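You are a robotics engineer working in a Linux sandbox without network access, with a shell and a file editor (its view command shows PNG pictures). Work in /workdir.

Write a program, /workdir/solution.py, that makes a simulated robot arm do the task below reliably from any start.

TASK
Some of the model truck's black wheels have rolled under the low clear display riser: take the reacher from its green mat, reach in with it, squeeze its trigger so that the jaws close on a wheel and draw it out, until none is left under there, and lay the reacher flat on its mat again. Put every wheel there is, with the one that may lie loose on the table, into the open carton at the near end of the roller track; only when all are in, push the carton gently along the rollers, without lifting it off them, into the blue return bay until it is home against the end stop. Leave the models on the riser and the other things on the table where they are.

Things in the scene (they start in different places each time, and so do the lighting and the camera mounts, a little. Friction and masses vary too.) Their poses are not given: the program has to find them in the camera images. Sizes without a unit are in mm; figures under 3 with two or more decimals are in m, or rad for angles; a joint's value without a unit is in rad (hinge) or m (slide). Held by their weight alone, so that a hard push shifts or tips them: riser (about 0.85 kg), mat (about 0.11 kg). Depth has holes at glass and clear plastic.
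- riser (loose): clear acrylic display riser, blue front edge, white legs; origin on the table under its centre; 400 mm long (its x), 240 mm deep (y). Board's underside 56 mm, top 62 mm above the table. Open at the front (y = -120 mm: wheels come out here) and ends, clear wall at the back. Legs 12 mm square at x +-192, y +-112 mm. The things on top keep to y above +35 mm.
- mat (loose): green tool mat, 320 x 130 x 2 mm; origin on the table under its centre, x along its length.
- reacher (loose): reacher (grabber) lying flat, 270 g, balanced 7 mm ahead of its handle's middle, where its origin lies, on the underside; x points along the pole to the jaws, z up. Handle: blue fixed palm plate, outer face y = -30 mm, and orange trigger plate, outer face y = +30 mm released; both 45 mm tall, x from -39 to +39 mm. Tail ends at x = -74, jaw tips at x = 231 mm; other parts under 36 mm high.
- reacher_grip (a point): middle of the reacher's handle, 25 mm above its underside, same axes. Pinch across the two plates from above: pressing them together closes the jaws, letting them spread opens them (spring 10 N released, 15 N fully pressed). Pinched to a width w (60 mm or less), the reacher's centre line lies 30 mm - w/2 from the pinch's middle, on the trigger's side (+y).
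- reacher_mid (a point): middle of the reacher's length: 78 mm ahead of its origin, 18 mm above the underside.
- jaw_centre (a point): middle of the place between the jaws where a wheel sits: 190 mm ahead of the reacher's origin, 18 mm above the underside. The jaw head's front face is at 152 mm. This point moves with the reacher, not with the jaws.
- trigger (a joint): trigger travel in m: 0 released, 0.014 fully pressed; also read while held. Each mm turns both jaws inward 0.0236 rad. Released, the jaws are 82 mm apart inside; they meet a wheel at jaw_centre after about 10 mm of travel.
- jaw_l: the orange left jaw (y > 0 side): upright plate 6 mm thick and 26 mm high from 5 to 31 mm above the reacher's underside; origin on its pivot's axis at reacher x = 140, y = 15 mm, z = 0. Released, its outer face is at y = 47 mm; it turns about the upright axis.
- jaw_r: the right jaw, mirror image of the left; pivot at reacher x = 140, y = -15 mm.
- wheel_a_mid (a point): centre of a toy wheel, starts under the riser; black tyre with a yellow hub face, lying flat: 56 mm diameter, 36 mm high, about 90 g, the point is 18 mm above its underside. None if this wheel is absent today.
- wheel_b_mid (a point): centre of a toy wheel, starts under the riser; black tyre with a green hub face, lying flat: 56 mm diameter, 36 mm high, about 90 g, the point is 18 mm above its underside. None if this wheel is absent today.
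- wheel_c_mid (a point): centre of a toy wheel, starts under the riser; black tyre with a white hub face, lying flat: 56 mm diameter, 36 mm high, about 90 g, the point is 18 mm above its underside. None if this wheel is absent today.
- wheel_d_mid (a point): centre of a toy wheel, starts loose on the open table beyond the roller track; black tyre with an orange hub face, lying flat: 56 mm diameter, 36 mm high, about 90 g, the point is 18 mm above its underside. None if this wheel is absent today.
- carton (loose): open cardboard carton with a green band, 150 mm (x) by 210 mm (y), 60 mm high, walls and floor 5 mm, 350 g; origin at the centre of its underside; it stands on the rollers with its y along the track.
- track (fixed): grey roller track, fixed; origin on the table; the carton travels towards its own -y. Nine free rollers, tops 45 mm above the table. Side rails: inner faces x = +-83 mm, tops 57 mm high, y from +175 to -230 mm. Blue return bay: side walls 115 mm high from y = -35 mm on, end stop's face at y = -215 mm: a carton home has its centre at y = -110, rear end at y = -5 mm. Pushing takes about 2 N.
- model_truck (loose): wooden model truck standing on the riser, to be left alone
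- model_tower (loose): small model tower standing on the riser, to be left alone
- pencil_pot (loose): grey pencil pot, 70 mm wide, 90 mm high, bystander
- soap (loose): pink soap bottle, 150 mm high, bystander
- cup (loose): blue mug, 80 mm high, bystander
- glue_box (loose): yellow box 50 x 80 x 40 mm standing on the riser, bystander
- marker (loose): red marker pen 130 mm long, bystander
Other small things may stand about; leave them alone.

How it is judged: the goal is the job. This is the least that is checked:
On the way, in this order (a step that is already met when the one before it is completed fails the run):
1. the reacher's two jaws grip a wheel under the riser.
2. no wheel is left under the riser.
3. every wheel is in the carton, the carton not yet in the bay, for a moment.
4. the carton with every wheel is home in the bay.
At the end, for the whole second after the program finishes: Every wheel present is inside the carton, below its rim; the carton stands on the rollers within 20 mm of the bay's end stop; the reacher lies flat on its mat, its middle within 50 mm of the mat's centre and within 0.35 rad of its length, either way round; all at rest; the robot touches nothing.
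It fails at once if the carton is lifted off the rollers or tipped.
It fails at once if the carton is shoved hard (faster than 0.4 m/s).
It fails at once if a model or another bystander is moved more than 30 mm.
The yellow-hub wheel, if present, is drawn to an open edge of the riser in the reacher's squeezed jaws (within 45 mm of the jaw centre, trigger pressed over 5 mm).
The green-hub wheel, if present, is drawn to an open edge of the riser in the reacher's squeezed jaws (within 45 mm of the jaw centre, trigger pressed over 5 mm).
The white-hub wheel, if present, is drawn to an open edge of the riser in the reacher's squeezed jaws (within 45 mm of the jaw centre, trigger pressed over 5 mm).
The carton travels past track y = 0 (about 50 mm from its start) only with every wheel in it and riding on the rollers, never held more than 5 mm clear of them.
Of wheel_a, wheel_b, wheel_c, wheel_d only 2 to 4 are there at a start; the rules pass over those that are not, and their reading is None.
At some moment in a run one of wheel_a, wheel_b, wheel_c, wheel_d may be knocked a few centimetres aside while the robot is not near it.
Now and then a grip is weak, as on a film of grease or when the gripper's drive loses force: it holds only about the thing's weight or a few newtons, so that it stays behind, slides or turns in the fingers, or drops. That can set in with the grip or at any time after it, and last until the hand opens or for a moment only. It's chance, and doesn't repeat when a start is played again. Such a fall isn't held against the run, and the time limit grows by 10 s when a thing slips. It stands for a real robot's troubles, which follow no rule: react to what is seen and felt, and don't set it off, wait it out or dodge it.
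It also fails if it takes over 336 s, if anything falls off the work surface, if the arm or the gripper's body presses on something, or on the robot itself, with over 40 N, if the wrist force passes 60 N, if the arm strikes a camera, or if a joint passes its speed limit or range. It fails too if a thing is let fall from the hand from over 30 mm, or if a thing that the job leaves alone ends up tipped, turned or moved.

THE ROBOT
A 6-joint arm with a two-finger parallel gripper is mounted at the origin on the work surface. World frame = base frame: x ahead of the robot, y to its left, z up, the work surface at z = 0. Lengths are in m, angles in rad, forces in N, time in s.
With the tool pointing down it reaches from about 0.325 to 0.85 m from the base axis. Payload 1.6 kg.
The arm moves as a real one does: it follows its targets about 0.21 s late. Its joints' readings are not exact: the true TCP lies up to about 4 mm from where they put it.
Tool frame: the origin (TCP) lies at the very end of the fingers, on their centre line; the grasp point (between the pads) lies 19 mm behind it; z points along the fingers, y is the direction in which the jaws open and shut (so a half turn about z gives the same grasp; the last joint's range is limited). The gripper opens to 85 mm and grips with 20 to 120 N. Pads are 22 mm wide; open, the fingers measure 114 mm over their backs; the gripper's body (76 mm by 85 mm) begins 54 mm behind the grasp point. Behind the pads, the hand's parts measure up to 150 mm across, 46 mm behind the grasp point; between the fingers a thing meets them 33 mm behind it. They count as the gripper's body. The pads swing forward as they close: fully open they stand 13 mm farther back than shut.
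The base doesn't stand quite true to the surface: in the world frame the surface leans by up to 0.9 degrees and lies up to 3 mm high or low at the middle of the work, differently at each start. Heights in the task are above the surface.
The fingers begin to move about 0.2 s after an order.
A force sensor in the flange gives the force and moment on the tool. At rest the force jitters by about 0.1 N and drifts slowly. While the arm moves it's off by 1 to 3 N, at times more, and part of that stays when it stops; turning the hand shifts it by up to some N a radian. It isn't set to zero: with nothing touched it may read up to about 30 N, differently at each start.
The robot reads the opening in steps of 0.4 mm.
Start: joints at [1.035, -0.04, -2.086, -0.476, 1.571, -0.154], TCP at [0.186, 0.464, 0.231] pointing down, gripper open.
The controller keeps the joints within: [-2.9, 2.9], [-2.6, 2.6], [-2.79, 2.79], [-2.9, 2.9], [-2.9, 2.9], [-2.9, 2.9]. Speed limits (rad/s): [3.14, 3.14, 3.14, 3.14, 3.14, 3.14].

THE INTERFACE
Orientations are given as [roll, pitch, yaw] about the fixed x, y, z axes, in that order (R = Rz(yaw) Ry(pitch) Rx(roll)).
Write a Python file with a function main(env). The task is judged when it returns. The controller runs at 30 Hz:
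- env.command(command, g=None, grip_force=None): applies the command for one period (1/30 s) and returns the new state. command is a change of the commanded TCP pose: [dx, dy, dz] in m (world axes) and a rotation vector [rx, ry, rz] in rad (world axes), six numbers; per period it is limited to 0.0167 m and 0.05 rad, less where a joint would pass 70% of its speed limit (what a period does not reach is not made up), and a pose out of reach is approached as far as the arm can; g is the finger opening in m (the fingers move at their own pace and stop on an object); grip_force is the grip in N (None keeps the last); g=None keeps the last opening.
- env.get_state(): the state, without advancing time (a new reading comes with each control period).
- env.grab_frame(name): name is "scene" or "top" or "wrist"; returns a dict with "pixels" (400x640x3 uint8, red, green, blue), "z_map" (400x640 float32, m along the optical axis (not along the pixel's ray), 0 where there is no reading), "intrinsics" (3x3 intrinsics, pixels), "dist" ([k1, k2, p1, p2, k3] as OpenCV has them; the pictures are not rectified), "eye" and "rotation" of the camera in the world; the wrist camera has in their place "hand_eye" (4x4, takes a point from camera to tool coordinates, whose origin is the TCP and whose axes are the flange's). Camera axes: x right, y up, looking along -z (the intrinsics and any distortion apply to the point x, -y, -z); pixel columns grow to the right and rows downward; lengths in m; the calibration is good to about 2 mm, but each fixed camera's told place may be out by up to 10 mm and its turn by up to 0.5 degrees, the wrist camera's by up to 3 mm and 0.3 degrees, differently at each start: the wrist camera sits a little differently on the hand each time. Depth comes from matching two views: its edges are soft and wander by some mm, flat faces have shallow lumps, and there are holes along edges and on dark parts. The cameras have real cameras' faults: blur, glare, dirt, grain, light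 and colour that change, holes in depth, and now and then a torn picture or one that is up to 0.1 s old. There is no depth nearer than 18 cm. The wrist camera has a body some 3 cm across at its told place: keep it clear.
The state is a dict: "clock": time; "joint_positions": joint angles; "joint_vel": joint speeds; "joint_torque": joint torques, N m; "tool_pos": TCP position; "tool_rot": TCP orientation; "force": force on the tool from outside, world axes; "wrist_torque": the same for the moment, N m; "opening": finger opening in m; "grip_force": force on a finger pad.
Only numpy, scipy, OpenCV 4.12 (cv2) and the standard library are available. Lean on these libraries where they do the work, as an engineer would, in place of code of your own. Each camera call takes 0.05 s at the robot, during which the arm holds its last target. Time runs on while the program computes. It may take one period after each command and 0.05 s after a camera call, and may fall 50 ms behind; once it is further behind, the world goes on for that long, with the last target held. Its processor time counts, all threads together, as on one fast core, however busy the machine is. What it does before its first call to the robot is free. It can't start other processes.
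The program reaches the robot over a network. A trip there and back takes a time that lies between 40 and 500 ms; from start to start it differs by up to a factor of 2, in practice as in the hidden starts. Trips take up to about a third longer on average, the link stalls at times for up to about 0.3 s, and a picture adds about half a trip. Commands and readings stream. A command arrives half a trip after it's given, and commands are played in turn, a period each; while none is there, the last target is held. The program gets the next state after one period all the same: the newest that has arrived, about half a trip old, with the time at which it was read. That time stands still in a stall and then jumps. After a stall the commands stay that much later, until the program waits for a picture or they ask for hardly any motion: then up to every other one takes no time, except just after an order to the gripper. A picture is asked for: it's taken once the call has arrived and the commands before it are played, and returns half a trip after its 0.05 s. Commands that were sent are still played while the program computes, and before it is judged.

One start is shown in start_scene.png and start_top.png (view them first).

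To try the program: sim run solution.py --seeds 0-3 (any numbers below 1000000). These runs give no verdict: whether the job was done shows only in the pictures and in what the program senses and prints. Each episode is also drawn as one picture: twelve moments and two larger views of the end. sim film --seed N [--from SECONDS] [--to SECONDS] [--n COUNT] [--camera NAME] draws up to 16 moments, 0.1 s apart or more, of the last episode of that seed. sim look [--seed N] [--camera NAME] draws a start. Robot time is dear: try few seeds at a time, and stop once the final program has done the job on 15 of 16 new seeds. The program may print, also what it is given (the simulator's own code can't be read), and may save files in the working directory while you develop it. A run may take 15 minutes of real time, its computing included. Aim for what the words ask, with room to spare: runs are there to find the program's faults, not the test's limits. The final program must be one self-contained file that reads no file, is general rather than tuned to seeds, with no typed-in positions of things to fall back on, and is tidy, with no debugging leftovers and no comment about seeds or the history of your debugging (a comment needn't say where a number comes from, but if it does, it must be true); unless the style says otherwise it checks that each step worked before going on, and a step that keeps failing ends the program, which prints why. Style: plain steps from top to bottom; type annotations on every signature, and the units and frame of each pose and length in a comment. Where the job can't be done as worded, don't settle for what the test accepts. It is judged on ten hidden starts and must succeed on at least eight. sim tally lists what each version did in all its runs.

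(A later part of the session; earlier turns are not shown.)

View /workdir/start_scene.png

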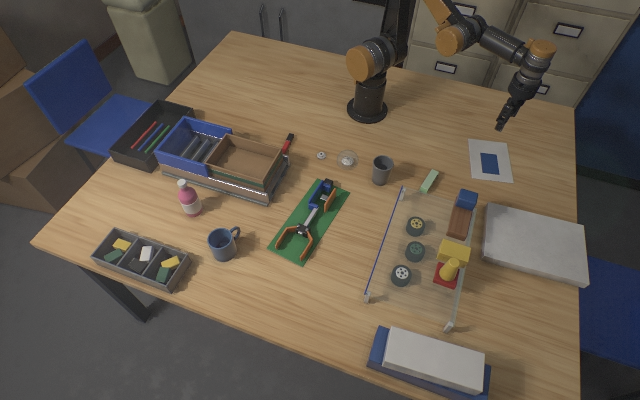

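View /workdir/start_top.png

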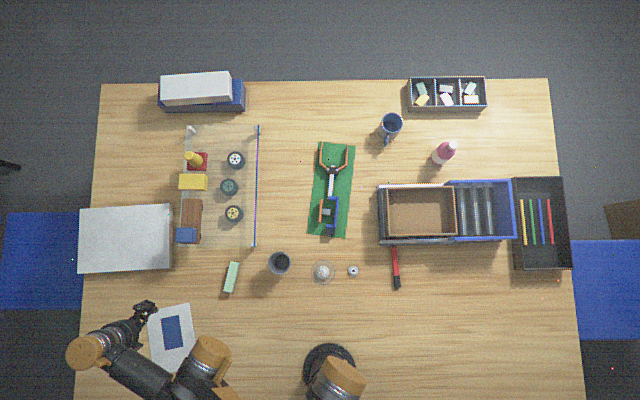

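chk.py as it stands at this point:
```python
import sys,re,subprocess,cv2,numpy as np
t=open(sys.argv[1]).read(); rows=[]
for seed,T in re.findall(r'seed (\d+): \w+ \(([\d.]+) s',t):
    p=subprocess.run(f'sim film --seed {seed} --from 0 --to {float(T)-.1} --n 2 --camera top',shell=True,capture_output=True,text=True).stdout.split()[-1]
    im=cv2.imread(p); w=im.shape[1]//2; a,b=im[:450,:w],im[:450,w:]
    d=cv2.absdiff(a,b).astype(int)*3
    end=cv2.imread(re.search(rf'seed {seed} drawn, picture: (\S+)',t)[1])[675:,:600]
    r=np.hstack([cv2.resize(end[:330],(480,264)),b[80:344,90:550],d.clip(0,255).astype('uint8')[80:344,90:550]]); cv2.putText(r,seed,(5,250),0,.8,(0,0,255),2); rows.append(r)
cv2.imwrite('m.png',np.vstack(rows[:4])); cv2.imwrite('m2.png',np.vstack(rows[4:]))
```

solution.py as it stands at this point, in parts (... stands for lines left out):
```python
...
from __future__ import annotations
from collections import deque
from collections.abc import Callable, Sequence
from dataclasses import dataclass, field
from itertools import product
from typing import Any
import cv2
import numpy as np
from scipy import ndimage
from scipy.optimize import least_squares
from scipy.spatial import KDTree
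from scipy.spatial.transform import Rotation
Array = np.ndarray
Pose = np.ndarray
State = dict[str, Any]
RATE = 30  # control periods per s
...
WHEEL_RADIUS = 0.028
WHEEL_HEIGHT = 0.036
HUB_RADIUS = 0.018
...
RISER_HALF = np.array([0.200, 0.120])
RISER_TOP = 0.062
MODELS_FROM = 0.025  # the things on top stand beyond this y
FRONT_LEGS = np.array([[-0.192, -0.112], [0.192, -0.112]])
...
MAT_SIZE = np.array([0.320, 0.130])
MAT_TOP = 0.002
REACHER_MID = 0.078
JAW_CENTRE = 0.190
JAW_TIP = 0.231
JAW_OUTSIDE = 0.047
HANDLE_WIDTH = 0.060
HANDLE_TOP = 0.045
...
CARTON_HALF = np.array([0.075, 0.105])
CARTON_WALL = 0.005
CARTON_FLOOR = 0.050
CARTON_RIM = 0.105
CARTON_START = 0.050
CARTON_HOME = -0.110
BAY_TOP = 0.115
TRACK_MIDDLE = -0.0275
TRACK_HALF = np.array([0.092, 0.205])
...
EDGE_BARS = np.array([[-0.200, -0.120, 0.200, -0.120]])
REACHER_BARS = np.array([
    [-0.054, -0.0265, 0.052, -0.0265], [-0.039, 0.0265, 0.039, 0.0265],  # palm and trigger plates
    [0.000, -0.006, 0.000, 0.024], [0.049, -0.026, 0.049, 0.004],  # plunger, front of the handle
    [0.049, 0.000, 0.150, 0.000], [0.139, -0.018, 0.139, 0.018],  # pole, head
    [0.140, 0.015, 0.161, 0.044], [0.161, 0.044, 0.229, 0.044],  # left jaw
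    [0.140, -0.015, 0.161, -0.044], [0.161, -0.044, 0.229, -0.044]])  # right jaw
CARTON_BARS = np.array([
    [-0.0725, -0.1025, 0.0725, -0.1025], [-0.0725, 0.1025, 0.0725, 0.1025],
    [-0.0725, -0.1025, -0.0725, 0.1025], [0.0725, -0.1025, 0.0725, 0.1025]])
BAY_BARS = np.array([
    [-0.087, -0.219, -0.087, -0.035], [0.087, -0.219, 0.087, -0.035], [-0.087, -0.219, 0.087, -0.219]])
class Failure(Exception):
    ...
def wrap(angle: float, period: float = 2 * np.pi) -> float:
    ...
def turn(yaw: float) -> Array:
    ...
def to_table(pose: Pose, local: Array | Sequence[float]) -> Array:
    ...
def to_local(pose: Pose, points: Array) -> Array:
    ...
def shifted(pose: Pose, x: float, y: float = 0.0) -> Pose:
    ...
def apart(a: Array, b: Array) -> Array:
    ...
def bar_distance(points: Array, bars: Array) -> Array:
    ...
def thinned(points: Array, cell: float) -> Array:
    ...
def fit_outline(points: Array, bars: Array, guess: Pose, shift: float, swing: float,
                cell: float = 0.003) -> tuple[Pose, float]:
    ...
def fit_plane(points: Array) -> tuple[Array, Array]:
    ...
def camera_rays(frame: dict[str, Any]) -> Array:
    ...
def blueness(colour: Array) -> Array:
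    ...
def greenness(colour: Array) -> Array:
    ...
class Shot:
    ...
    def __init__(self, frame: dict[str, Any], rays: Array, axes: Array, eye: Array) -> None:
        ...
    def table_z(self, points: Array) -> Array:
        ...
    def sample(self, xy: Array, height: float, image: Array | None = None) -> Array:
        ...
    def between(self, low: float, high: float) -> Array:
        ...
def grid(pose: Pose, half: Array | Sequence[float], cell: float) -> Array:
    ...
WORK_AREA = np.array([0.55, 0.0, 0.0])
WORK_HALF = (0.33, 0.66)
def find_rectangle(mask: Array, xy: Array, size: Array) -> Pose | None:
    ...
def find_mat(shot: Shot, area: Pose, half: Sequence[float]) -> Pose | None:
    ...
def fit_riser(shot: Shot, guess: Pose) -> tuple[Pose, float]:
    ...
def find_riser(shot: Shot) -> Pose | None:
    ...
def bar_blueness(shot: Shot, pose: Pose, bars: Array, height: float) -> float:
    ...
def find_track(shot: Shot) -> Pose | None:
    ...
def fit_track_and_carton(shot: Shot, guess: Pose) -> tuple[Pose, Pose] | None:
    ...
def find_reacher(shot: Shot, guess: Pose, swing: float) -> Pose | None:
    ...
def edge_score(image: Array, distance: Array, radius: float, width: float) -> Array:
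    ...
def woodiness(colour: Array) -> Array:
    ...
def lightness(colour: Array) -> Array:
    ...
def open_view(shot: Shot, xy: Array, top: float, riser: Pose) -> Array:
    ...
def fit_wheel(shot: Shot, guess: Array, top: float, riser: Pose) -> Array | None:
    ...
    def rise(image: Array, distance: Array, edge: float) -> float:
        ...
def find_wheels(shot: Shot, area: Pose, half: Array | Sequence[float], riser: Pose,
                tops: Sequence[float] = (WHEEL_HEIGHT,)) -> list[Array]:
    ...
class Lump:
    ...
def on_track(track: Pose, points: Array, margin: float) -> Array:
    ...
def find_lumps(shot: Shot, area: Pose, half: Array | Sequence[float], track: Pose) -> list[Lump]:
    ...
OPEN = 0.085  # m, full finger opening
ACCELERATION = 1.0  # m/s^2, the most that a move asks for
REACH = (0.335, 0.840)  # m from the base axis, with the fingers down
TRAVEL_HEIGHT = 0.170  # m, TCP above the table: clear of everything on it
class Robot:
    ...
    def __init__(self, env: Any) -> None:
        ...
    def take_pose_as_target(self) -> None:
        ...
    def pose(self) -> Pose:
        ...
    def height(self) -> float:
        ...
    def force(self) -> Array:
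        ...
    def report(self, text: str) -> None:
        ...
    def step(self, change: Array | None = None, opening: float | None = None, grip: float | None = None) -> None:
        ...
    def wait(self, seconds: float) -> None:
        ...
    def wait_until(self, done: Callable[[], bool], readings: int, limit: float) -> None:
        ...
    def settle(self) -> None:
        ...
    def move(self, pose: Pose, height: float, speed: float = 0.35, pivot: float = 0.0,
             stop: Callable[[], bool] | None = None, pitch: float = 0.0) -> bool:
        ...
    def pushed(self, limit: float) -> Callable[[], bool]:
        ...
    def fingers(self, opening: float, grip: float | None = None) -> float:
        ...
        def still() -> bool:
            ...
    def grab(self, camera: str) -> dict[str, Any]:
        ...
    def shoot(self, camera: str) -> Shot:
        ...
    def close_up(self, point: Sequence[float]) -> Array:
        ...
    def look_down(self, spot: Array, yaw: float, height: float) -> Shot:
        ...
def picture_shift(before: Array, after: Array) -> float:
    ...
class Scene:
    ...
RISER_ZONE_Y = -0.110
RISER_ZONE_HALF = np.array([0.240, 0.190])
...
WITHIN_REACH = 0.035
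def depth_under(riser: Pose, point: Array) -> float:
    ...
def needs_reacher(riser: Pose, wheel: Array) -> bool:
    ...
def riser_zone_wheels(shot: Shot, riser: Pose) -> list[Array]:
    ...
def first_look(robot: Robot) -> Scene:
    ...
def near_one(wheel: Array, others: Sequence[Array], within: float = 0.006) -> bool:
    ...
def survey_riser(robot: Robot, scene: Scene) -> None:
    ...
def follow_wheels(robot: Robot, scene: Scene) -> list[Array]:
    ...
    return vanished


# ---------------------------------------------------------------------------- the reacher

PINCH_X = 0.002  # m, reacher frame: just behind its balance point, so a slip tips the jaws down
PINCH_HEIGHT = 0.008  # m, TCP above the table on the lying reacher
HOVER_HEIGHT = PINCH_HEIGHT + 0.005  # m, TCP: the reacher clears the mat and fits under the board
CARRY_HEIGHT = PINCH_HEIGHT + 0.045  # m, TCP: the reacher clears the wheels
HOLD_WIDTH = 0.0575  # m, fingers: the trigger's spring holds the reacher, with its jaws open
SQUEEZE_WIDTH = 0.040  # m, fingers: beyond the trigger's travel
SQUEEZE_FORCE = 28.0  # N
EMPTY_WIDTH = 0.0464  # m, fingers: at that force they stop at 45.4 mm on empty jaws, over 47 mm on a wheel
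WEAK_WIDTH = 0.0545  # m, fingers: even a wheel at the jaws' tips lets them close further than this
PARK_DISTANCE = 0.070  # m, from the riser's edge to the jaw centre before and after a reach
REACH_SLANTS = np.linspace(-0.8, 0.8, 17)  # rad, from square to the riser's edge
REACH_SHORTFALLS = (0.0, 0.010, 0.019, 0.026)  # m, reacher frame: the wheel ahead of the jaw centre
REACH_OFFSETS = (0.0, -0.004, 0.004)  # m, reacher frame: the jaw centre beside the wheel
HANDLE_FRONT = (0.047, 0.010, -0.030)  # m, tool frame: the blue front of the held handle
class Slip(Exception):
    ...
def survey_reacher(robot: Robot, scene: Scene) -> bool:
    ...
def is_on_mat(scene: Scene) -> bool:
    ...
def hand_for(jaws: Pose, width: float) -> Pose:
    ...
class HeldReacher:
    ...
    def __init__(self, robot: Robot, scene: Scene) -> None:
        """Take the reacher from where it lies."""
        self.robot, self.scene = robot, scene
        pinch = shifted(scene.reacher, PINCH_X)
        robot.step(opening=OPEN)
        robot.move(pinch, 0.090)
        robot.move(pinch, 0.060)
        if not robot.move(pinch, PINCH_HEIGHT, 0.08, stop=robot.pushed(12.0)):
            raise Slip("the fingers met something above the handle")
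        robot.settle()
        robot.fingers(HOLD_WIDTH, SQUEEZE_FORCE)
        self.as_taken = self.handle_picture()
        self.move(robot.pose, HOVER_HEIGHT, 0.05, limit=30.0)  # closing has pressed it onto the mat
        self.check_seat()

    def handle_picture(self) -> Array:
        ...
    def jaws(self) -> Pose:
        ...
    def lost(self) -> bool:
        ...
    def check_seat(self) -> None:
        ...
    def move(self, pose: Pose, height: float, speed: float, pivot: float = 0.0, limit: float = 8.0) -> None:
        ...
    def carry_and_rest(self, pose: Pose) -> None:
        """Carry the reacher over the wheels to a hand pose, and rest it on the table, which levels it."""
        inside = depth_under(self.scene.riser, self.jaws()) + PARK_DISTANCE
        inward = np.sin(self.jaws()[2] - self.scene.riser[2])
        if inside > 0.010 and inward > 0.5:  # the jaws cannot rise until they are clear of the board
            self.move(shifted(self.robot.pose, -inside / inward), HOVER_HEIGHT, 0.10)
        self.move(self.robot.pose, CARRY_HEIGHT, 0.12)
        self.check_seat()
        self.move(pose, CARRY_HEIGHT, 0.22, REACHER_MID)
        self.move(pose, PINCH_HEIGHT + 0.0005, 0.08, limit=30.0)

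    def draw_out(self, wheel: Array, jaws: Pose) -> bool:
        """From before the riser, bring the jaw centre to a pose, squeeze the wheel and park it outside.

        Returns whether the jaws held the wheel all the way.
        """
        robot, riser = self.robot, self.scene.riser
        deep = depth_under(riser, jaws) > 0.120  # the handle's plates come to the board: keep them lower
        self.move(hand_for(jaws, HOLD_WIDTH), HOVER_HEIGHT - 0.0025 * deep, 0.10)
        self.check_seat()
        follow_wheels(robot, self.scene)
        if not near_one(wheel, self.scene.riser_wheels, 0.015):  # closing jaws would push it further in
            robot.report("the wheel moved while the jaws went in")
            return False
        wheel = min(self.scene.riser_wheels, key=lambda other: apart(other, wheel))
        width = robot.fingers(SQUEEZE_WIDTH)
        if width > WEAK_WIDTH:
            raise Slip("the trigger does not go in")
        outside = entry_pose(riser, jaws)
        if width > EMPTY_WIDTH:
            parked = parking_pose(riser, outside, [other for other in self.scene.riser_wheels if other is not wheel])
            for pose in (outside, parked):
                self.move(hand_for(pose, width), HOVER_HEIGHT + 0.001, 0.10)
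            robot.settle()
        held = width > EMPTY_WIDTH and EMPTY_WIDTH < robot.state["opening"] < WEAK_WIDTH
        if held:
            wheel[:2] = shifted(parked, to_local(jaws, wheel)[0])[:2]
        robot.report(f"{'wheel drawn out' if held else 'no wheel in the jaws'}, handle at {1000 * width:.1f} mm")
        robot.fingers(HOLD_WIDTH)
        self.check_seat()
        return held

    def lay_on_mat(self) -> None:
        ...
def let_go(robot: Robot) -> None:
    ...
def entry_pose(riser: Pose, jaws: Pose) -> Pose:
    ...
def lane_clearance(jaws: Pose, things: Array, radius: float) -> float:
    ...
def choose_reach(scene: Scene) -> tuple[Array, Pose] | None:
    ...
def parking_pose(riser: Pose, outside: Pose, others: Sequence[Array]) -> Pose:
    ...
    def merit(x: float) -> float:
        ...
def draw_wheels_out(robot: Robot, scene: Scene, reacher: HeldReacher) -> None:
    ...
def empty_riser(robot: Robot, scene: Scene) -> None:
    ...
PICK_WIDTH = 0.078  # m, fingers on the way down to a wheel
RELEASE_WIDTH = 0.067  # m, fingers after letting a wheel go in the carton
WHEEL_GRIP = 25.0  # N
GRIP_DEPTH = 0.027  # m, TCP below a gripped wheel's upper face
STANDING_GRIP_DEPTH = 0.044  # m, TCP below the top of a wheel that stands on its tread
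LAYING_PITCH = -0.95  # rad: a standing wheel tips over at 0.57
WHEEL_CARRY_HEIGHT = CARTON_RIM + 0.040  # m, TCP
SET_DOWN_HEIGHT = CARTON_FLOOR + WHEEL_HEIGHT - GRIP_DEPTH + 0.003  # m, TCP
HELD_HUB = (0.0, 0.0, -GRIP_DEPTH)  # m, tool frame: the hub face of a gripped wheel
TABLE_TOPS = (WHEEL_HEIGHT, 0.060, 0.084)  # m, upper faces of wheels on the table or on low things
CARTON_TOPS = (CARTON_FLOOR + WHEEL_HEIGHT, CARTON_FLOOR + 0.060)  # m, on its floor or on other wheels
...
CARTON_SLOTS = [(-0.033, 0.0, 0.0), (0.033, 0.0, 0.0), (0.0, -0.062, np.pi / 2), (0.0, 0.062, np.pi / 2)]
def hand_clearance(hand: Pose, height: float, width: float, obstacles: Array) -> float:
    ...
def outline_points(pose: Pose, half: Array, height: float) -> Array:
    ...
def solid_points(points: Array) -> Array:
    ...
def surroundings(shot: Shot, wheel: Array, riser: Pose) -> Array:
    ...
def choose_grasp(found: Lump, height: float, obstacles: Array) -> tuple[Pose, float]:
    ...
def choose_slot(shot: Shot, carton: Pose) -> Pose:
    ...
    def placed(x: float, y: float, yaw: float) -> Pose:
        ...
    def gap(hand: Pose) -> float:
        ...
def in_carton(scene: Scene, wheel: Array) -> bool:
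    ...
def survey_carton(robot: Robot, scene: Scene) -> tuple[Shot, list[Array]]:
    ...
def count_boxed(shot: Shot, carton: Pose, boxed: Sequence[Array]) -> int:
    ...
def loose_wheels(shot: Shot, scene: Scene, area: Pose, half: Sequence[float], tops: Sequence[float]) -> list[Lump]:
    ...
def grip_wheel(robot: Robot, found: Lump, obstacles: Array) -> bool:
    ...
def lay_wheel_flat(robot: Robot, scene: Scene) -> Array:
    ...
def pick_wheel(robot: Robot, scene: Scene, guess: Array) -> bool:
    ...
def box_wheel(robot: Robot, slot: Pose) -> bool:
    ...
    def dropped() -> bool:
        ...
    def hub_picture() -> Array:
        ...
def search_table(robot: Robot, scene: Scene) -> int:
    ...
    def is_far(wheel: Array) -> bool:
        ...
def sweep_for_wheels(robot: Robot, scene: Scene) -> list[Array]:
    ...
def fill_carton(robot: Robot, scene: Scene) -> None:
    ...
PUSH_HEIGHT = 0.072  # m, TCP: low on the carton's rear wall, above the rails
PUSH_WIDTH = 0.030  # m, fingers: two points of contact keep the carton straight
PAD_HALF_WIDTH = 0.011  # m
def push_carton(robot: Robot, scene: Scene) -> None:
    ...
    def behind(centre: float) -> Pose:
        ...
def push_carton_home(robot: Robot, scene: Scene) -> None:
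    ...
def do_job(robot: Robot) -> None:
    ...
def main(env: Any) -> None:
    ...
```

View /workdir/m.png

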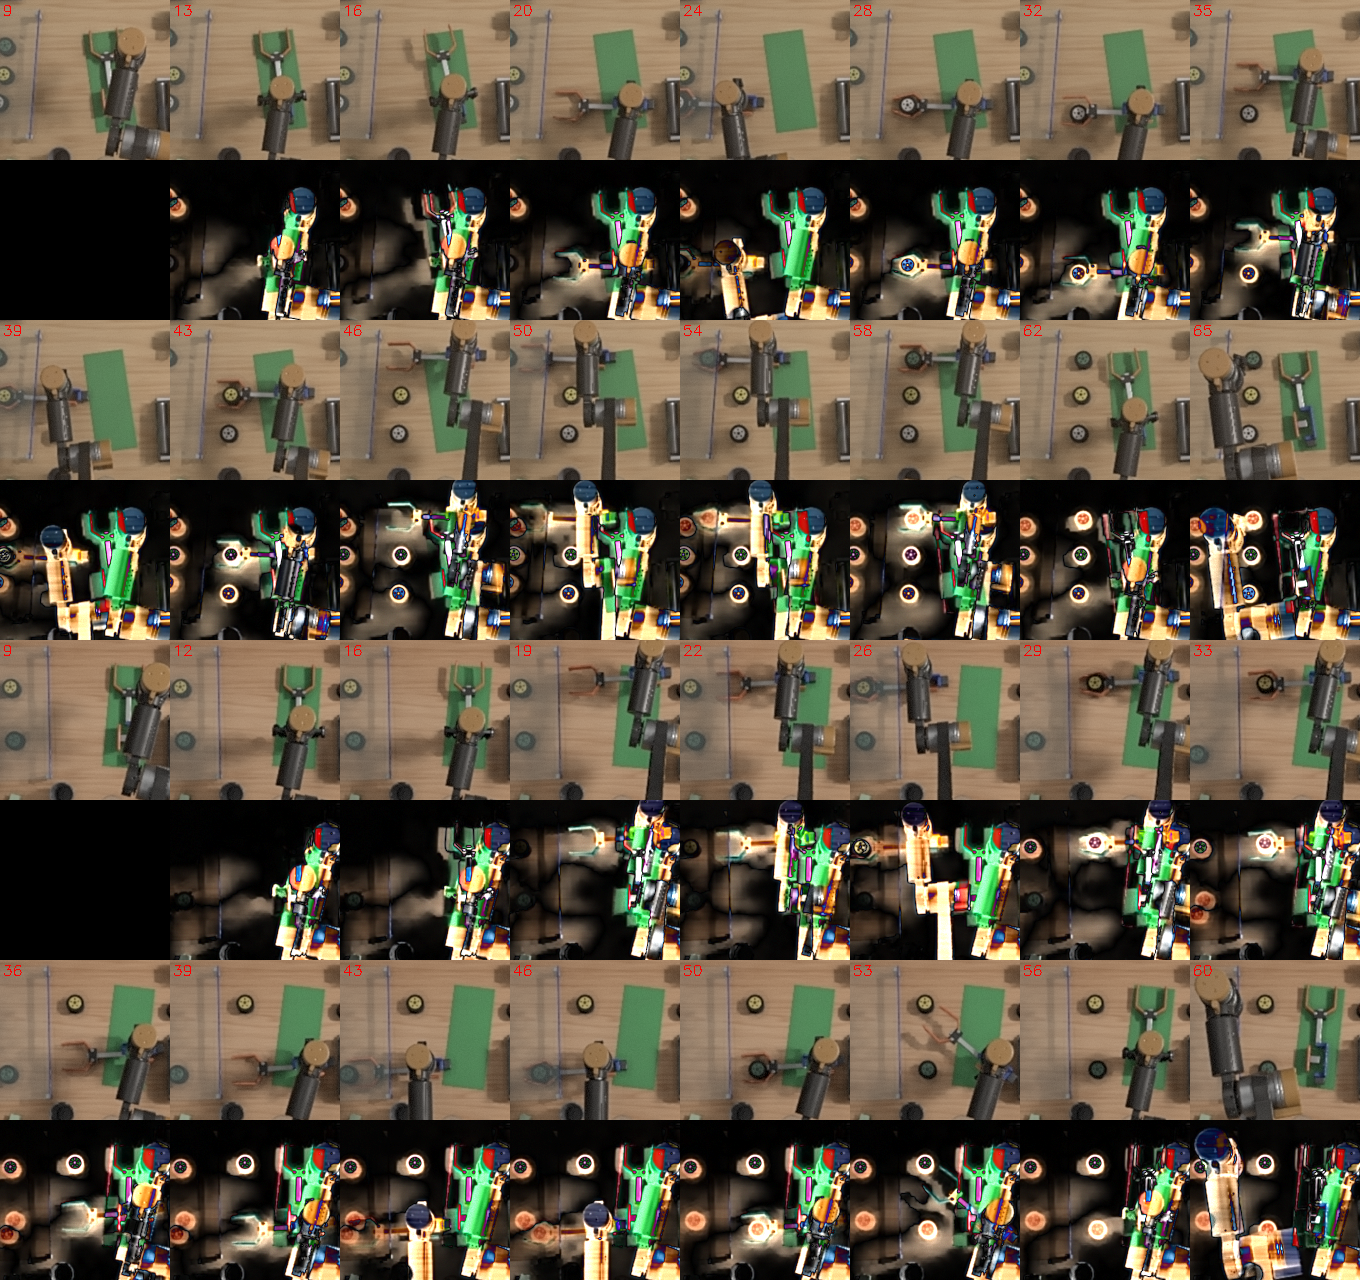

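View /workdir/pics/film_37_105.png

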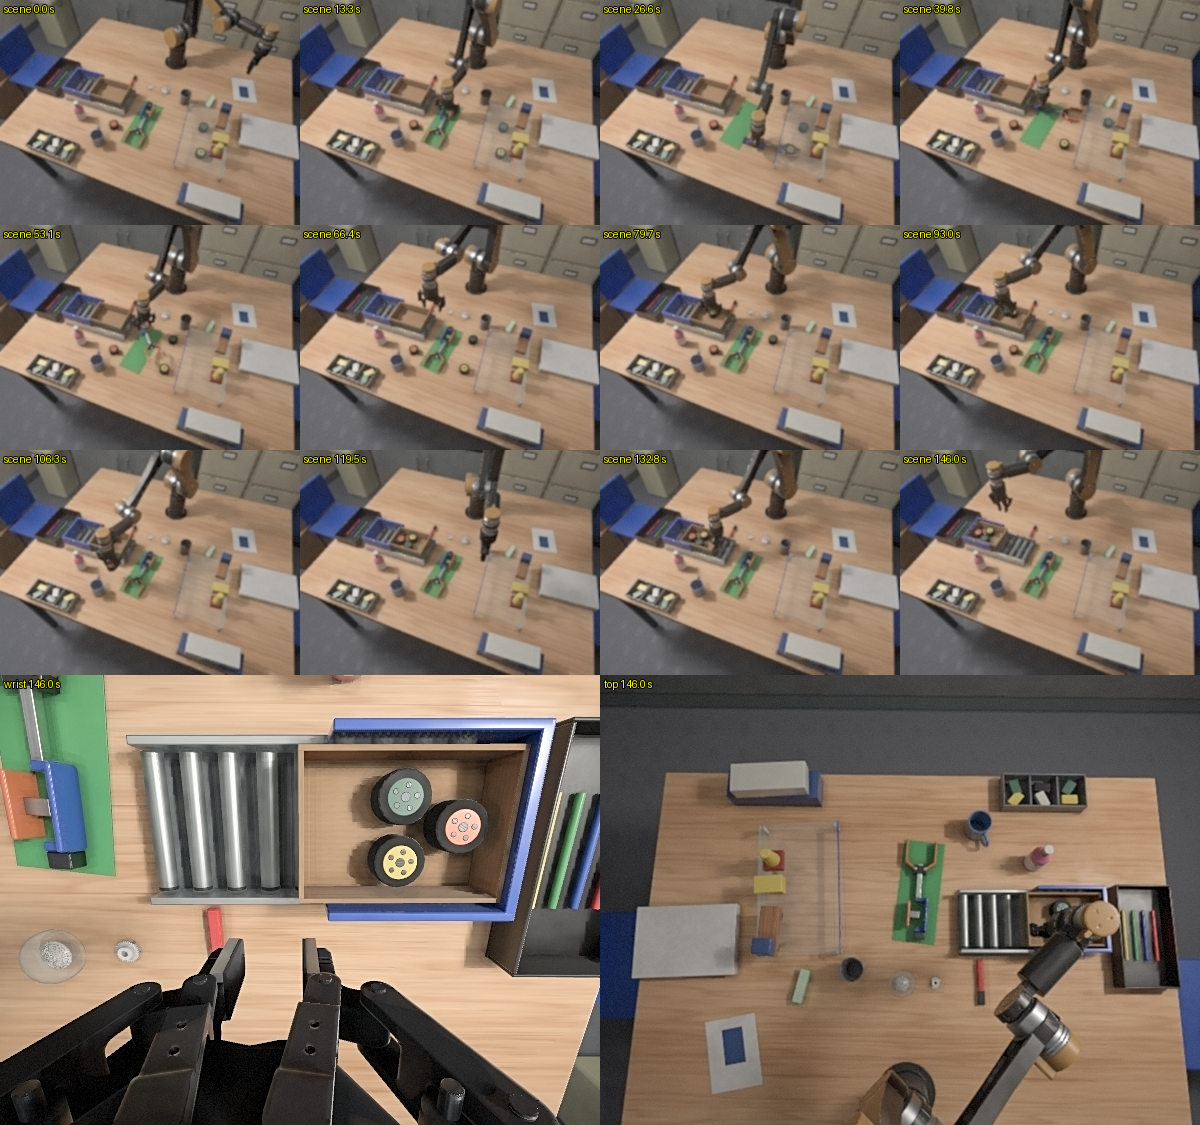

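```bash
cd /workdir; python3 - <<'E'
s=open('solution.py').read()
def rep(a,b):
    global s
    assert s.count(a)==1,(a,s.count(a)); s=s.replace(a,b)
rep("HOVER_HEIGHT = PINCH_HEIGHT + 0.005  # m, TCP: the reacher clears the mat and fits under the board\n",
"""HOVER_HEIGHT = PINCH_HEIGHT + 0.007  # m, TCP: the reacher clears the mat and its jaws fit under the board
DEEP_HEIGHT = PINCH_HEIGHT + 0.0025  # m, TCP: the handle's plates fit under the board too
DRAW_HEIGHT = HOVER_HEIGHT + 0.002  # m, TCP: makes up for the pads swinging down in the squeeze
""")
rep("  # the handle's plates come to the board: keep them lower","  # the handle comes up to the board")
rep("HOVER_HEIGHT - 0.0025 * deep, 0.10)","DEEP_HEIGHT if deep else HOVER_HEIGHT, 0.10)")
rep('''            for pose in (outside, parked):
                self.move(hand_for(pose, width), HOVER_HEIGHT + 0.001, 0.10)''','''            for pose in (shifted(jaws, -0.025), outside, parked):
                self.move(hand_for(pose, width), DRAW_HEIGHT, 0.10)''')
rep('''            self.move(shifted(self.robot.pose, -inside / inward), HOVER_HEIGHT, 0.10)''','''            self.move(shifted(self.robot.pose, -0.025), self.robot.height, 0.10)
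            self.move(shifted(self.robot.pose, 0.025 - inside / inward), HOVER_HEIGHT, 0.10)''') if 0 else 0
rep('''        self.move(robot.pose, HOVER_HEIGHT, 0.05, limit=30.0)  # closing has''','''        self.move(robot.pose, DEEP_HEIGHT, 0.05, limit=30.0)  # closing has''')
open('solution.py','w').write(s)
E
sim run solution.py --seeds 102,105,6,1 > f2.txt 2>&1; grep -v "wheels in the carton\|set down" f2.txt; sed -i "s/; cv2.imwrite('m2.png',np.vstack(rows\[4:\]))/\nif rows[4:]: cv2.imwrite('m2.png',np.vstack(rows[4:]))/" chk.py; python3 chk.py f2.txt
```

View /workdir/m.png

```text
seed 102: ran (155.26 s, 13.9 s of it while the program computed)
  peaks (forces smoothed over 0.04 s; joint_speed as a share of its limit): {'wrist_N': 9.14, 'joint_speed': 0.49}
  printed:
    [  3.4 s] wheels under the riser: 3, before it: 0
    [ 28.6 s] wheel drawn out, handle at 47.3 mm
    [ 42.2 s] wheel drawn out, handle at 47.3 mm
    [ 56.3 s] wheel drawn out, handle at 50.0 mm
    [ 66.6 s] wheels under the riser: 0, before it: 3
    [ 69.3 s] the reacher lies on its mat
    [128.0 s] wheels under the riser: 0, before it: 0
    [133.1 s] the reacher lies on its mat
    [153.4 s] the carton is 3 mm from the end stop
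    [153.4 s] done
seed 105: ran (144.06 s, 10.88 s of it while the program computed)
  peaks (forces smoothed over 0.04 s; joint_speed as a share of its limit): {'wrist_N': 10.97, 'joint_speed': 0.49}
  printed:
    [  3.1 s] wheels under the riser: 2, before it: 0
    [ 28.6 s] wheel drawn out, handle at 47.3 mm
    [ 48.0 s] wheel drawn out, handle at 47.3 mm
    [ 59.2 s] wheels under the riser: 0, before it: 2
    [ 61.5 s] the reacher lies on its mat
    [117.4 s] wheels under the riser: 0, before it: 0
    [122.0 s] the reacher lies on its mat
    [142.3 s] the carton is 2 mm from the end stop
    [142.3 s] done
seed 6: ran (145.91 s, 12.29 s of it while the program computed)
  peaks (forces smoothed over 0.04 s; joint_speed as a share of its limit): {'wrist_N': 9.9, 'joint_speed': 0.49}
  printed:
    [  3.4 s] wheels under the riser: 2, before it: 0
    [ 29.6 s] wheel drawn out, handle at 47.3 mm
    [ 45.7 s] wheel drawn out, handle at 51.6 mm
    [ 57.1 s] wheels under the riser: 0, before it: 2
    [ 59.6 s] the reacher lies on its mat
    [117.9 s] wheels under the riser: 0, before it: 0
    [122.2 s] the reacher lies on its mat
    [143.9 s] the carton is 1 mm from the end stop
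    [143.9 s] done
seed 1: ran (179.76 s, 12.63 s of it while the program computed)
  peaks (forces smoothed over 0.04 s; joint_speed as a share of its limit): {'wrist_N': 9.48, 'joint_speed': 0.56}
  printed:
    [  3.2 s] wheels under the riser: 3, before it: 0
    [ 28.6 s] wheel drawn out, handle at 47.3 mm
    [ 44.4 s] wheel drawn out, handle at 47.3 mm
    [ 59.4 s] wheel drawn out, handle at 50.8 mm
    [ 70.4 s] wheels under the riser: 0, before it: 3
    [ 73.0 s] the reacher lies on its mat
    [150.5 s] wheels under the riser: 0, before it: 0
    [154.6 s] the reacher lies on its mat
    [178.1 s] the carton is 1 mm from the end stop
    [178.1 s] done
seed 1 drawn, picture: /workdir/pics/film_41_1.png
seed 6 drawn, picture: /workdir/pics/film_41_6.png
seed 102 drawn, picture: /workdir/pics/film_41_102.png
seed 105 drawn, picture: /workdir/pics/film_41_105.png
4 run
```

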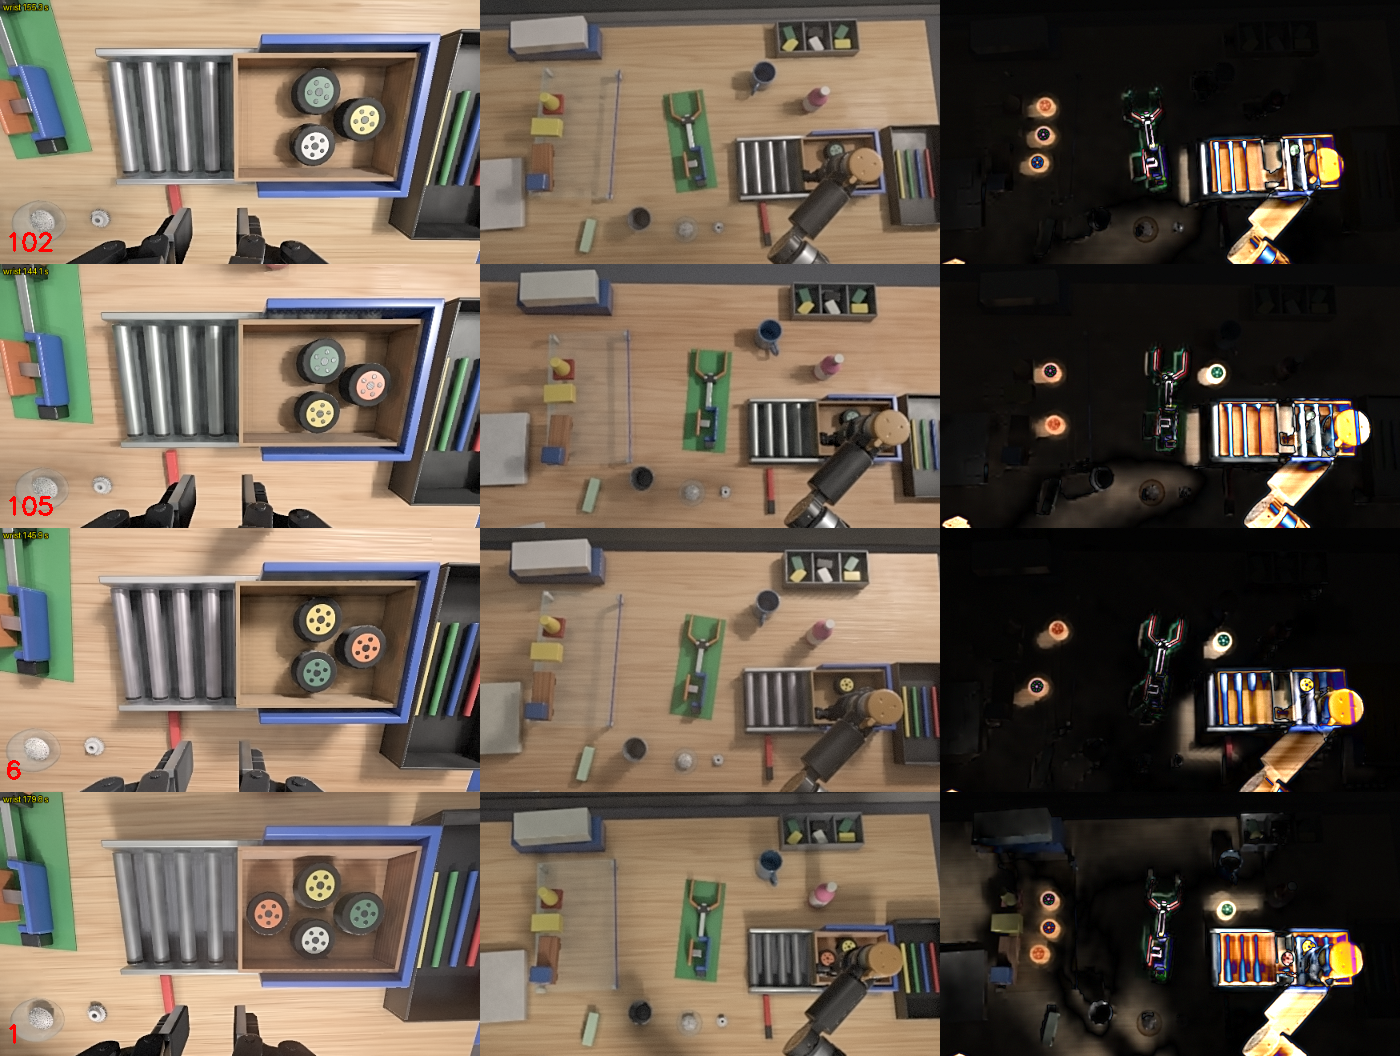

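```bash
cd /workdir; sim run solution.py --seeds 200-207 > f3.txt 2>&1; grep -v "wheels in the carton\|set down\|drawn,\|printed\|lies on" f3.txt; python3 chk.py f3.txt
```

View /workdir/m.png

View /workdir/m2.png

```text
seed 200: ran (139.7 s, 11.75 s of it while the program computed)
  peaks (forces smoothed over 0.04 s; joint_speed as a share of its limit): {'wrist_N': 9.99, 'joint_speed': 0.49}
    [  3.1 s] wheels under the riser: 2, before it: 0
    [ 29.2 s] wheel drawn out, handle at 47.3 mm
    [ 42.8 s] wheel drawn out, handle at 47.3 mm
    [ 53.5 s] wheels under the riser: 0, before it: 2
    [ 86.0 s] the wheel slipped from the fingers
    [110.2 s] wheels under the riser: 0, before it: 0
    [137.8 s] the carton is 2 mm from the end stop
    [137.8 s] done
seed 201: ran (148.71 s, 13.2 s of it while the program computed)
  peaks (forces smoothed over 0.04 s; joint_speed as a share of its limit): {'wrist_N': 6.16, 'joint_speed': 0.5}
    [  3.3 s] wheels under the riser: 2, before it: 0
    [ 33.5 s] wheel drawn out, handle at 47.3 mm
    [ 46.2 s] wheel drawn out, handle at 47.3 mm
    [ 57.6 s] wheels under the riser: 0, before it: 2
    [119.6 s] wheels under the riser: 0, before it: 0
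    [146.9 s] the carton is 2 mm from the end stop
    [146.9 s] done
seed 202: ran (178.56 s, 16.38 s of it while the program computed)
  peaks (forces smoothed over 0.04 s; joint_speed as a share of its limit): {'wrist_N': 9.14, 'joint_speed': 0.48}
    [  3.2 s] wheels under the riser: 3, before it: 0
    [ 28.5 s] wheel drawn out, handle at 47.3 mm
    [ 44.7 s] wheel drawn out, handle at 47.3 mm
    [ 60.2 s] wheel drawn out, handle at 51.6 mm
    [ 70.9 s] wheels under the riser: 0, before it: 3
    [150.0 s] wheels under the riser: 0, before it: 0
    [176.7 s] the carton is 2 mm from the end stop
    [176.7 s] done
seed 203: ran (171.07 s, 13.62 s of it while the program computed)
  peaks (forces smoothed over 0.04 s; joint_speed as a share of its limit): {'wrist_N': 8.17, 'joint_speed': 0.56}
    [  3.0 s] wheels under the riser: 3, before it: 0
    [ 26.4 s] wheel drawn out, handle at 47.3 mm
    [ 40.4 s] wheel drawn out, handle at 47.3 mm
    [ 53.7 s] wheel drawn out, handle at 47.3 mm
    [ 64.6 s] wheels under the riser: 0, before it: 3
    [143.5 s] wheels under the riser: 0, before it: 0
    [169.3 s] the carton is 2 mm from the end stop
    [169.3 s] done
seed 204: ran (127.43 s, 11.32 s of it while the program computed)
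  peaks (forces smoothed over 0.04 s; joint_speed as a share of its limit): {'wrist_N': 10.29, 'joint_speed': 0.49}
    [  3.4 s] wheels under the riser: 2, before it: 0
    [ 29.2 s] wheel drawn out, handle at 47.3 mm
    [ 42.9 s] wheel drawn out, handle at 47.3 mm
    [ 54.7 s] wheels under the riser: 0, before it: 2
    [ 98.4 s] wheels under the riser: 0, before it: 0
    [125.8 s] the carton is 3 mm from the end stop
    [125.8 s] done
seed 205: ran (179.21 s, 13.15 s of it while the program computed)
  peaks (forces smoothed over 0.04 s; joint_speed as a share of its limit): {'wrist_N': 9.39, 'joint_speed': 0.56}
    [  3.1 s] wheels under the riser: 3, before it: 0
    [ 33.2 s] wheel drawn out, handle at 47.3 mm
    [ 47.4 s] wheel drawn out, handle at 47.3 mm
    [ 60.5 s] wheel drawn out, handle at 47.3 mm
    [ 71.0 s] wheels under the riser: 0, before it: 3
    [149.8 s] wheels under the riser: 0, before it: 0
    [177.6 s] the carton is 2 mm from the end stop
    [177.6 s] done
seed 206: ran (152.9 s, 11.0 s of it while the program computed)
  peaks (forces smoothed over 0.04 s; joint_speed as a share of its limit): {'wrist_N': 9.96, 'joint_speed': 0.57}
    [  3.0 s] wheels under the riser: 3, before it: 0
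    [ 26.2 s] wheel drawn out, handle at 47.3 mm
    [ 40.8 s] wheel drawn out, handle at 47.3 mm
    [ 53.8 s] wheel drawn out, handle at 47.3 mm
    [ 63.7 s] wheels under the riser: 0, before it: 3
    [124.7 s] wheels under the riser: 0, before it: 0
    [151.3 s] the carton is 2 mm from the end stop
    [151.3 s] done
seed 207: ran (141.33 s, 11.96 s of it while the program computed)
  peaks (forces smoothed over 0.04 s; joint_speed as a share of its limit): {'wrist_N': 10.53, 'joint_speed': 0.49}
    [  3.1 s] wheels under the riser: 2, before it: 0
    [ 26.9 s] wheel drawn out, handle at 46.9 mm
    [ 40.8 s] wheel drawn out, handle at 46.9 mm
    [ 51.8 s] wheels under the riser: 0, before it: 1
    [111.1 s] wheels under the riser: 0, before it: 0
    [139.7 s] the carton is 0 mm from the end stop
    [139.7 s] done
8 run
```

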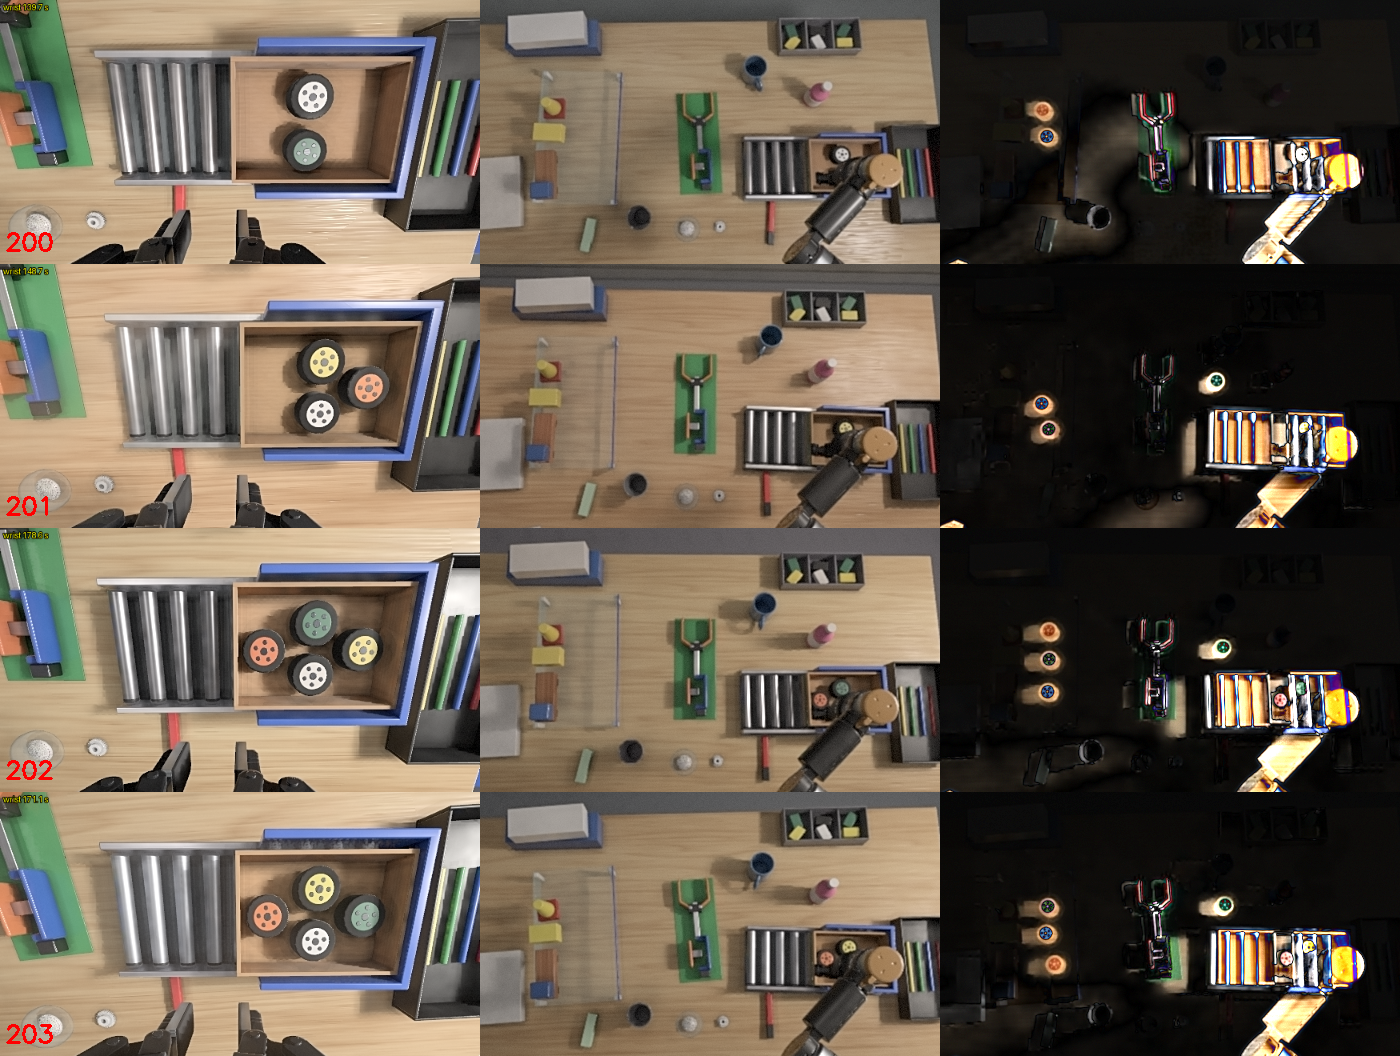

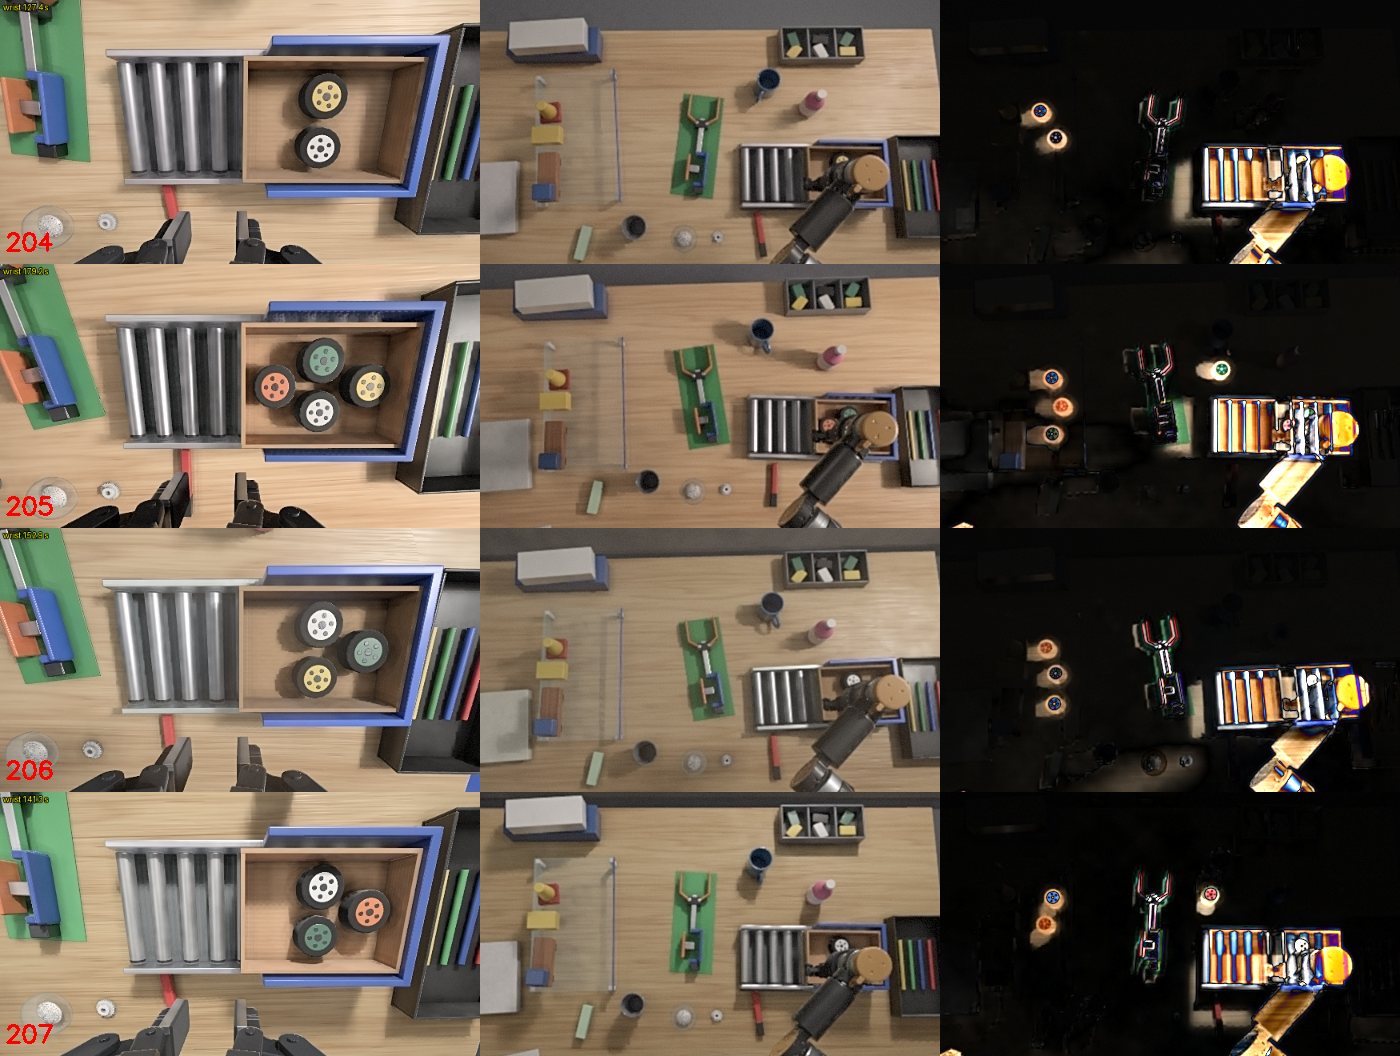

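```bash
cd /workdir; sed -i 's/at that force they stop at 45.4 mm on empty jaws, over 47 mm on a wheel/between where they stop on empty jaws and where they stop on a wheel/' solution.py; grep -n "^EMPTY_WIDTH" solution.py; sim run solution.py --seeds 208-215 > f4.txt 2>&1; grep -v "wheels in the carton\|set down\|drawn,\|printed\|lies on" f4.txt; python3 chk.py f4.txt
```

View /workdir/m.png

View /workdir/m2.png

```text
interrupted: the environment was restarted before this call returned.
```

```text
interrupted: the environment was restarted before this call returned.
```

```text
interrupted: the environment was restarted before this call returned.
```

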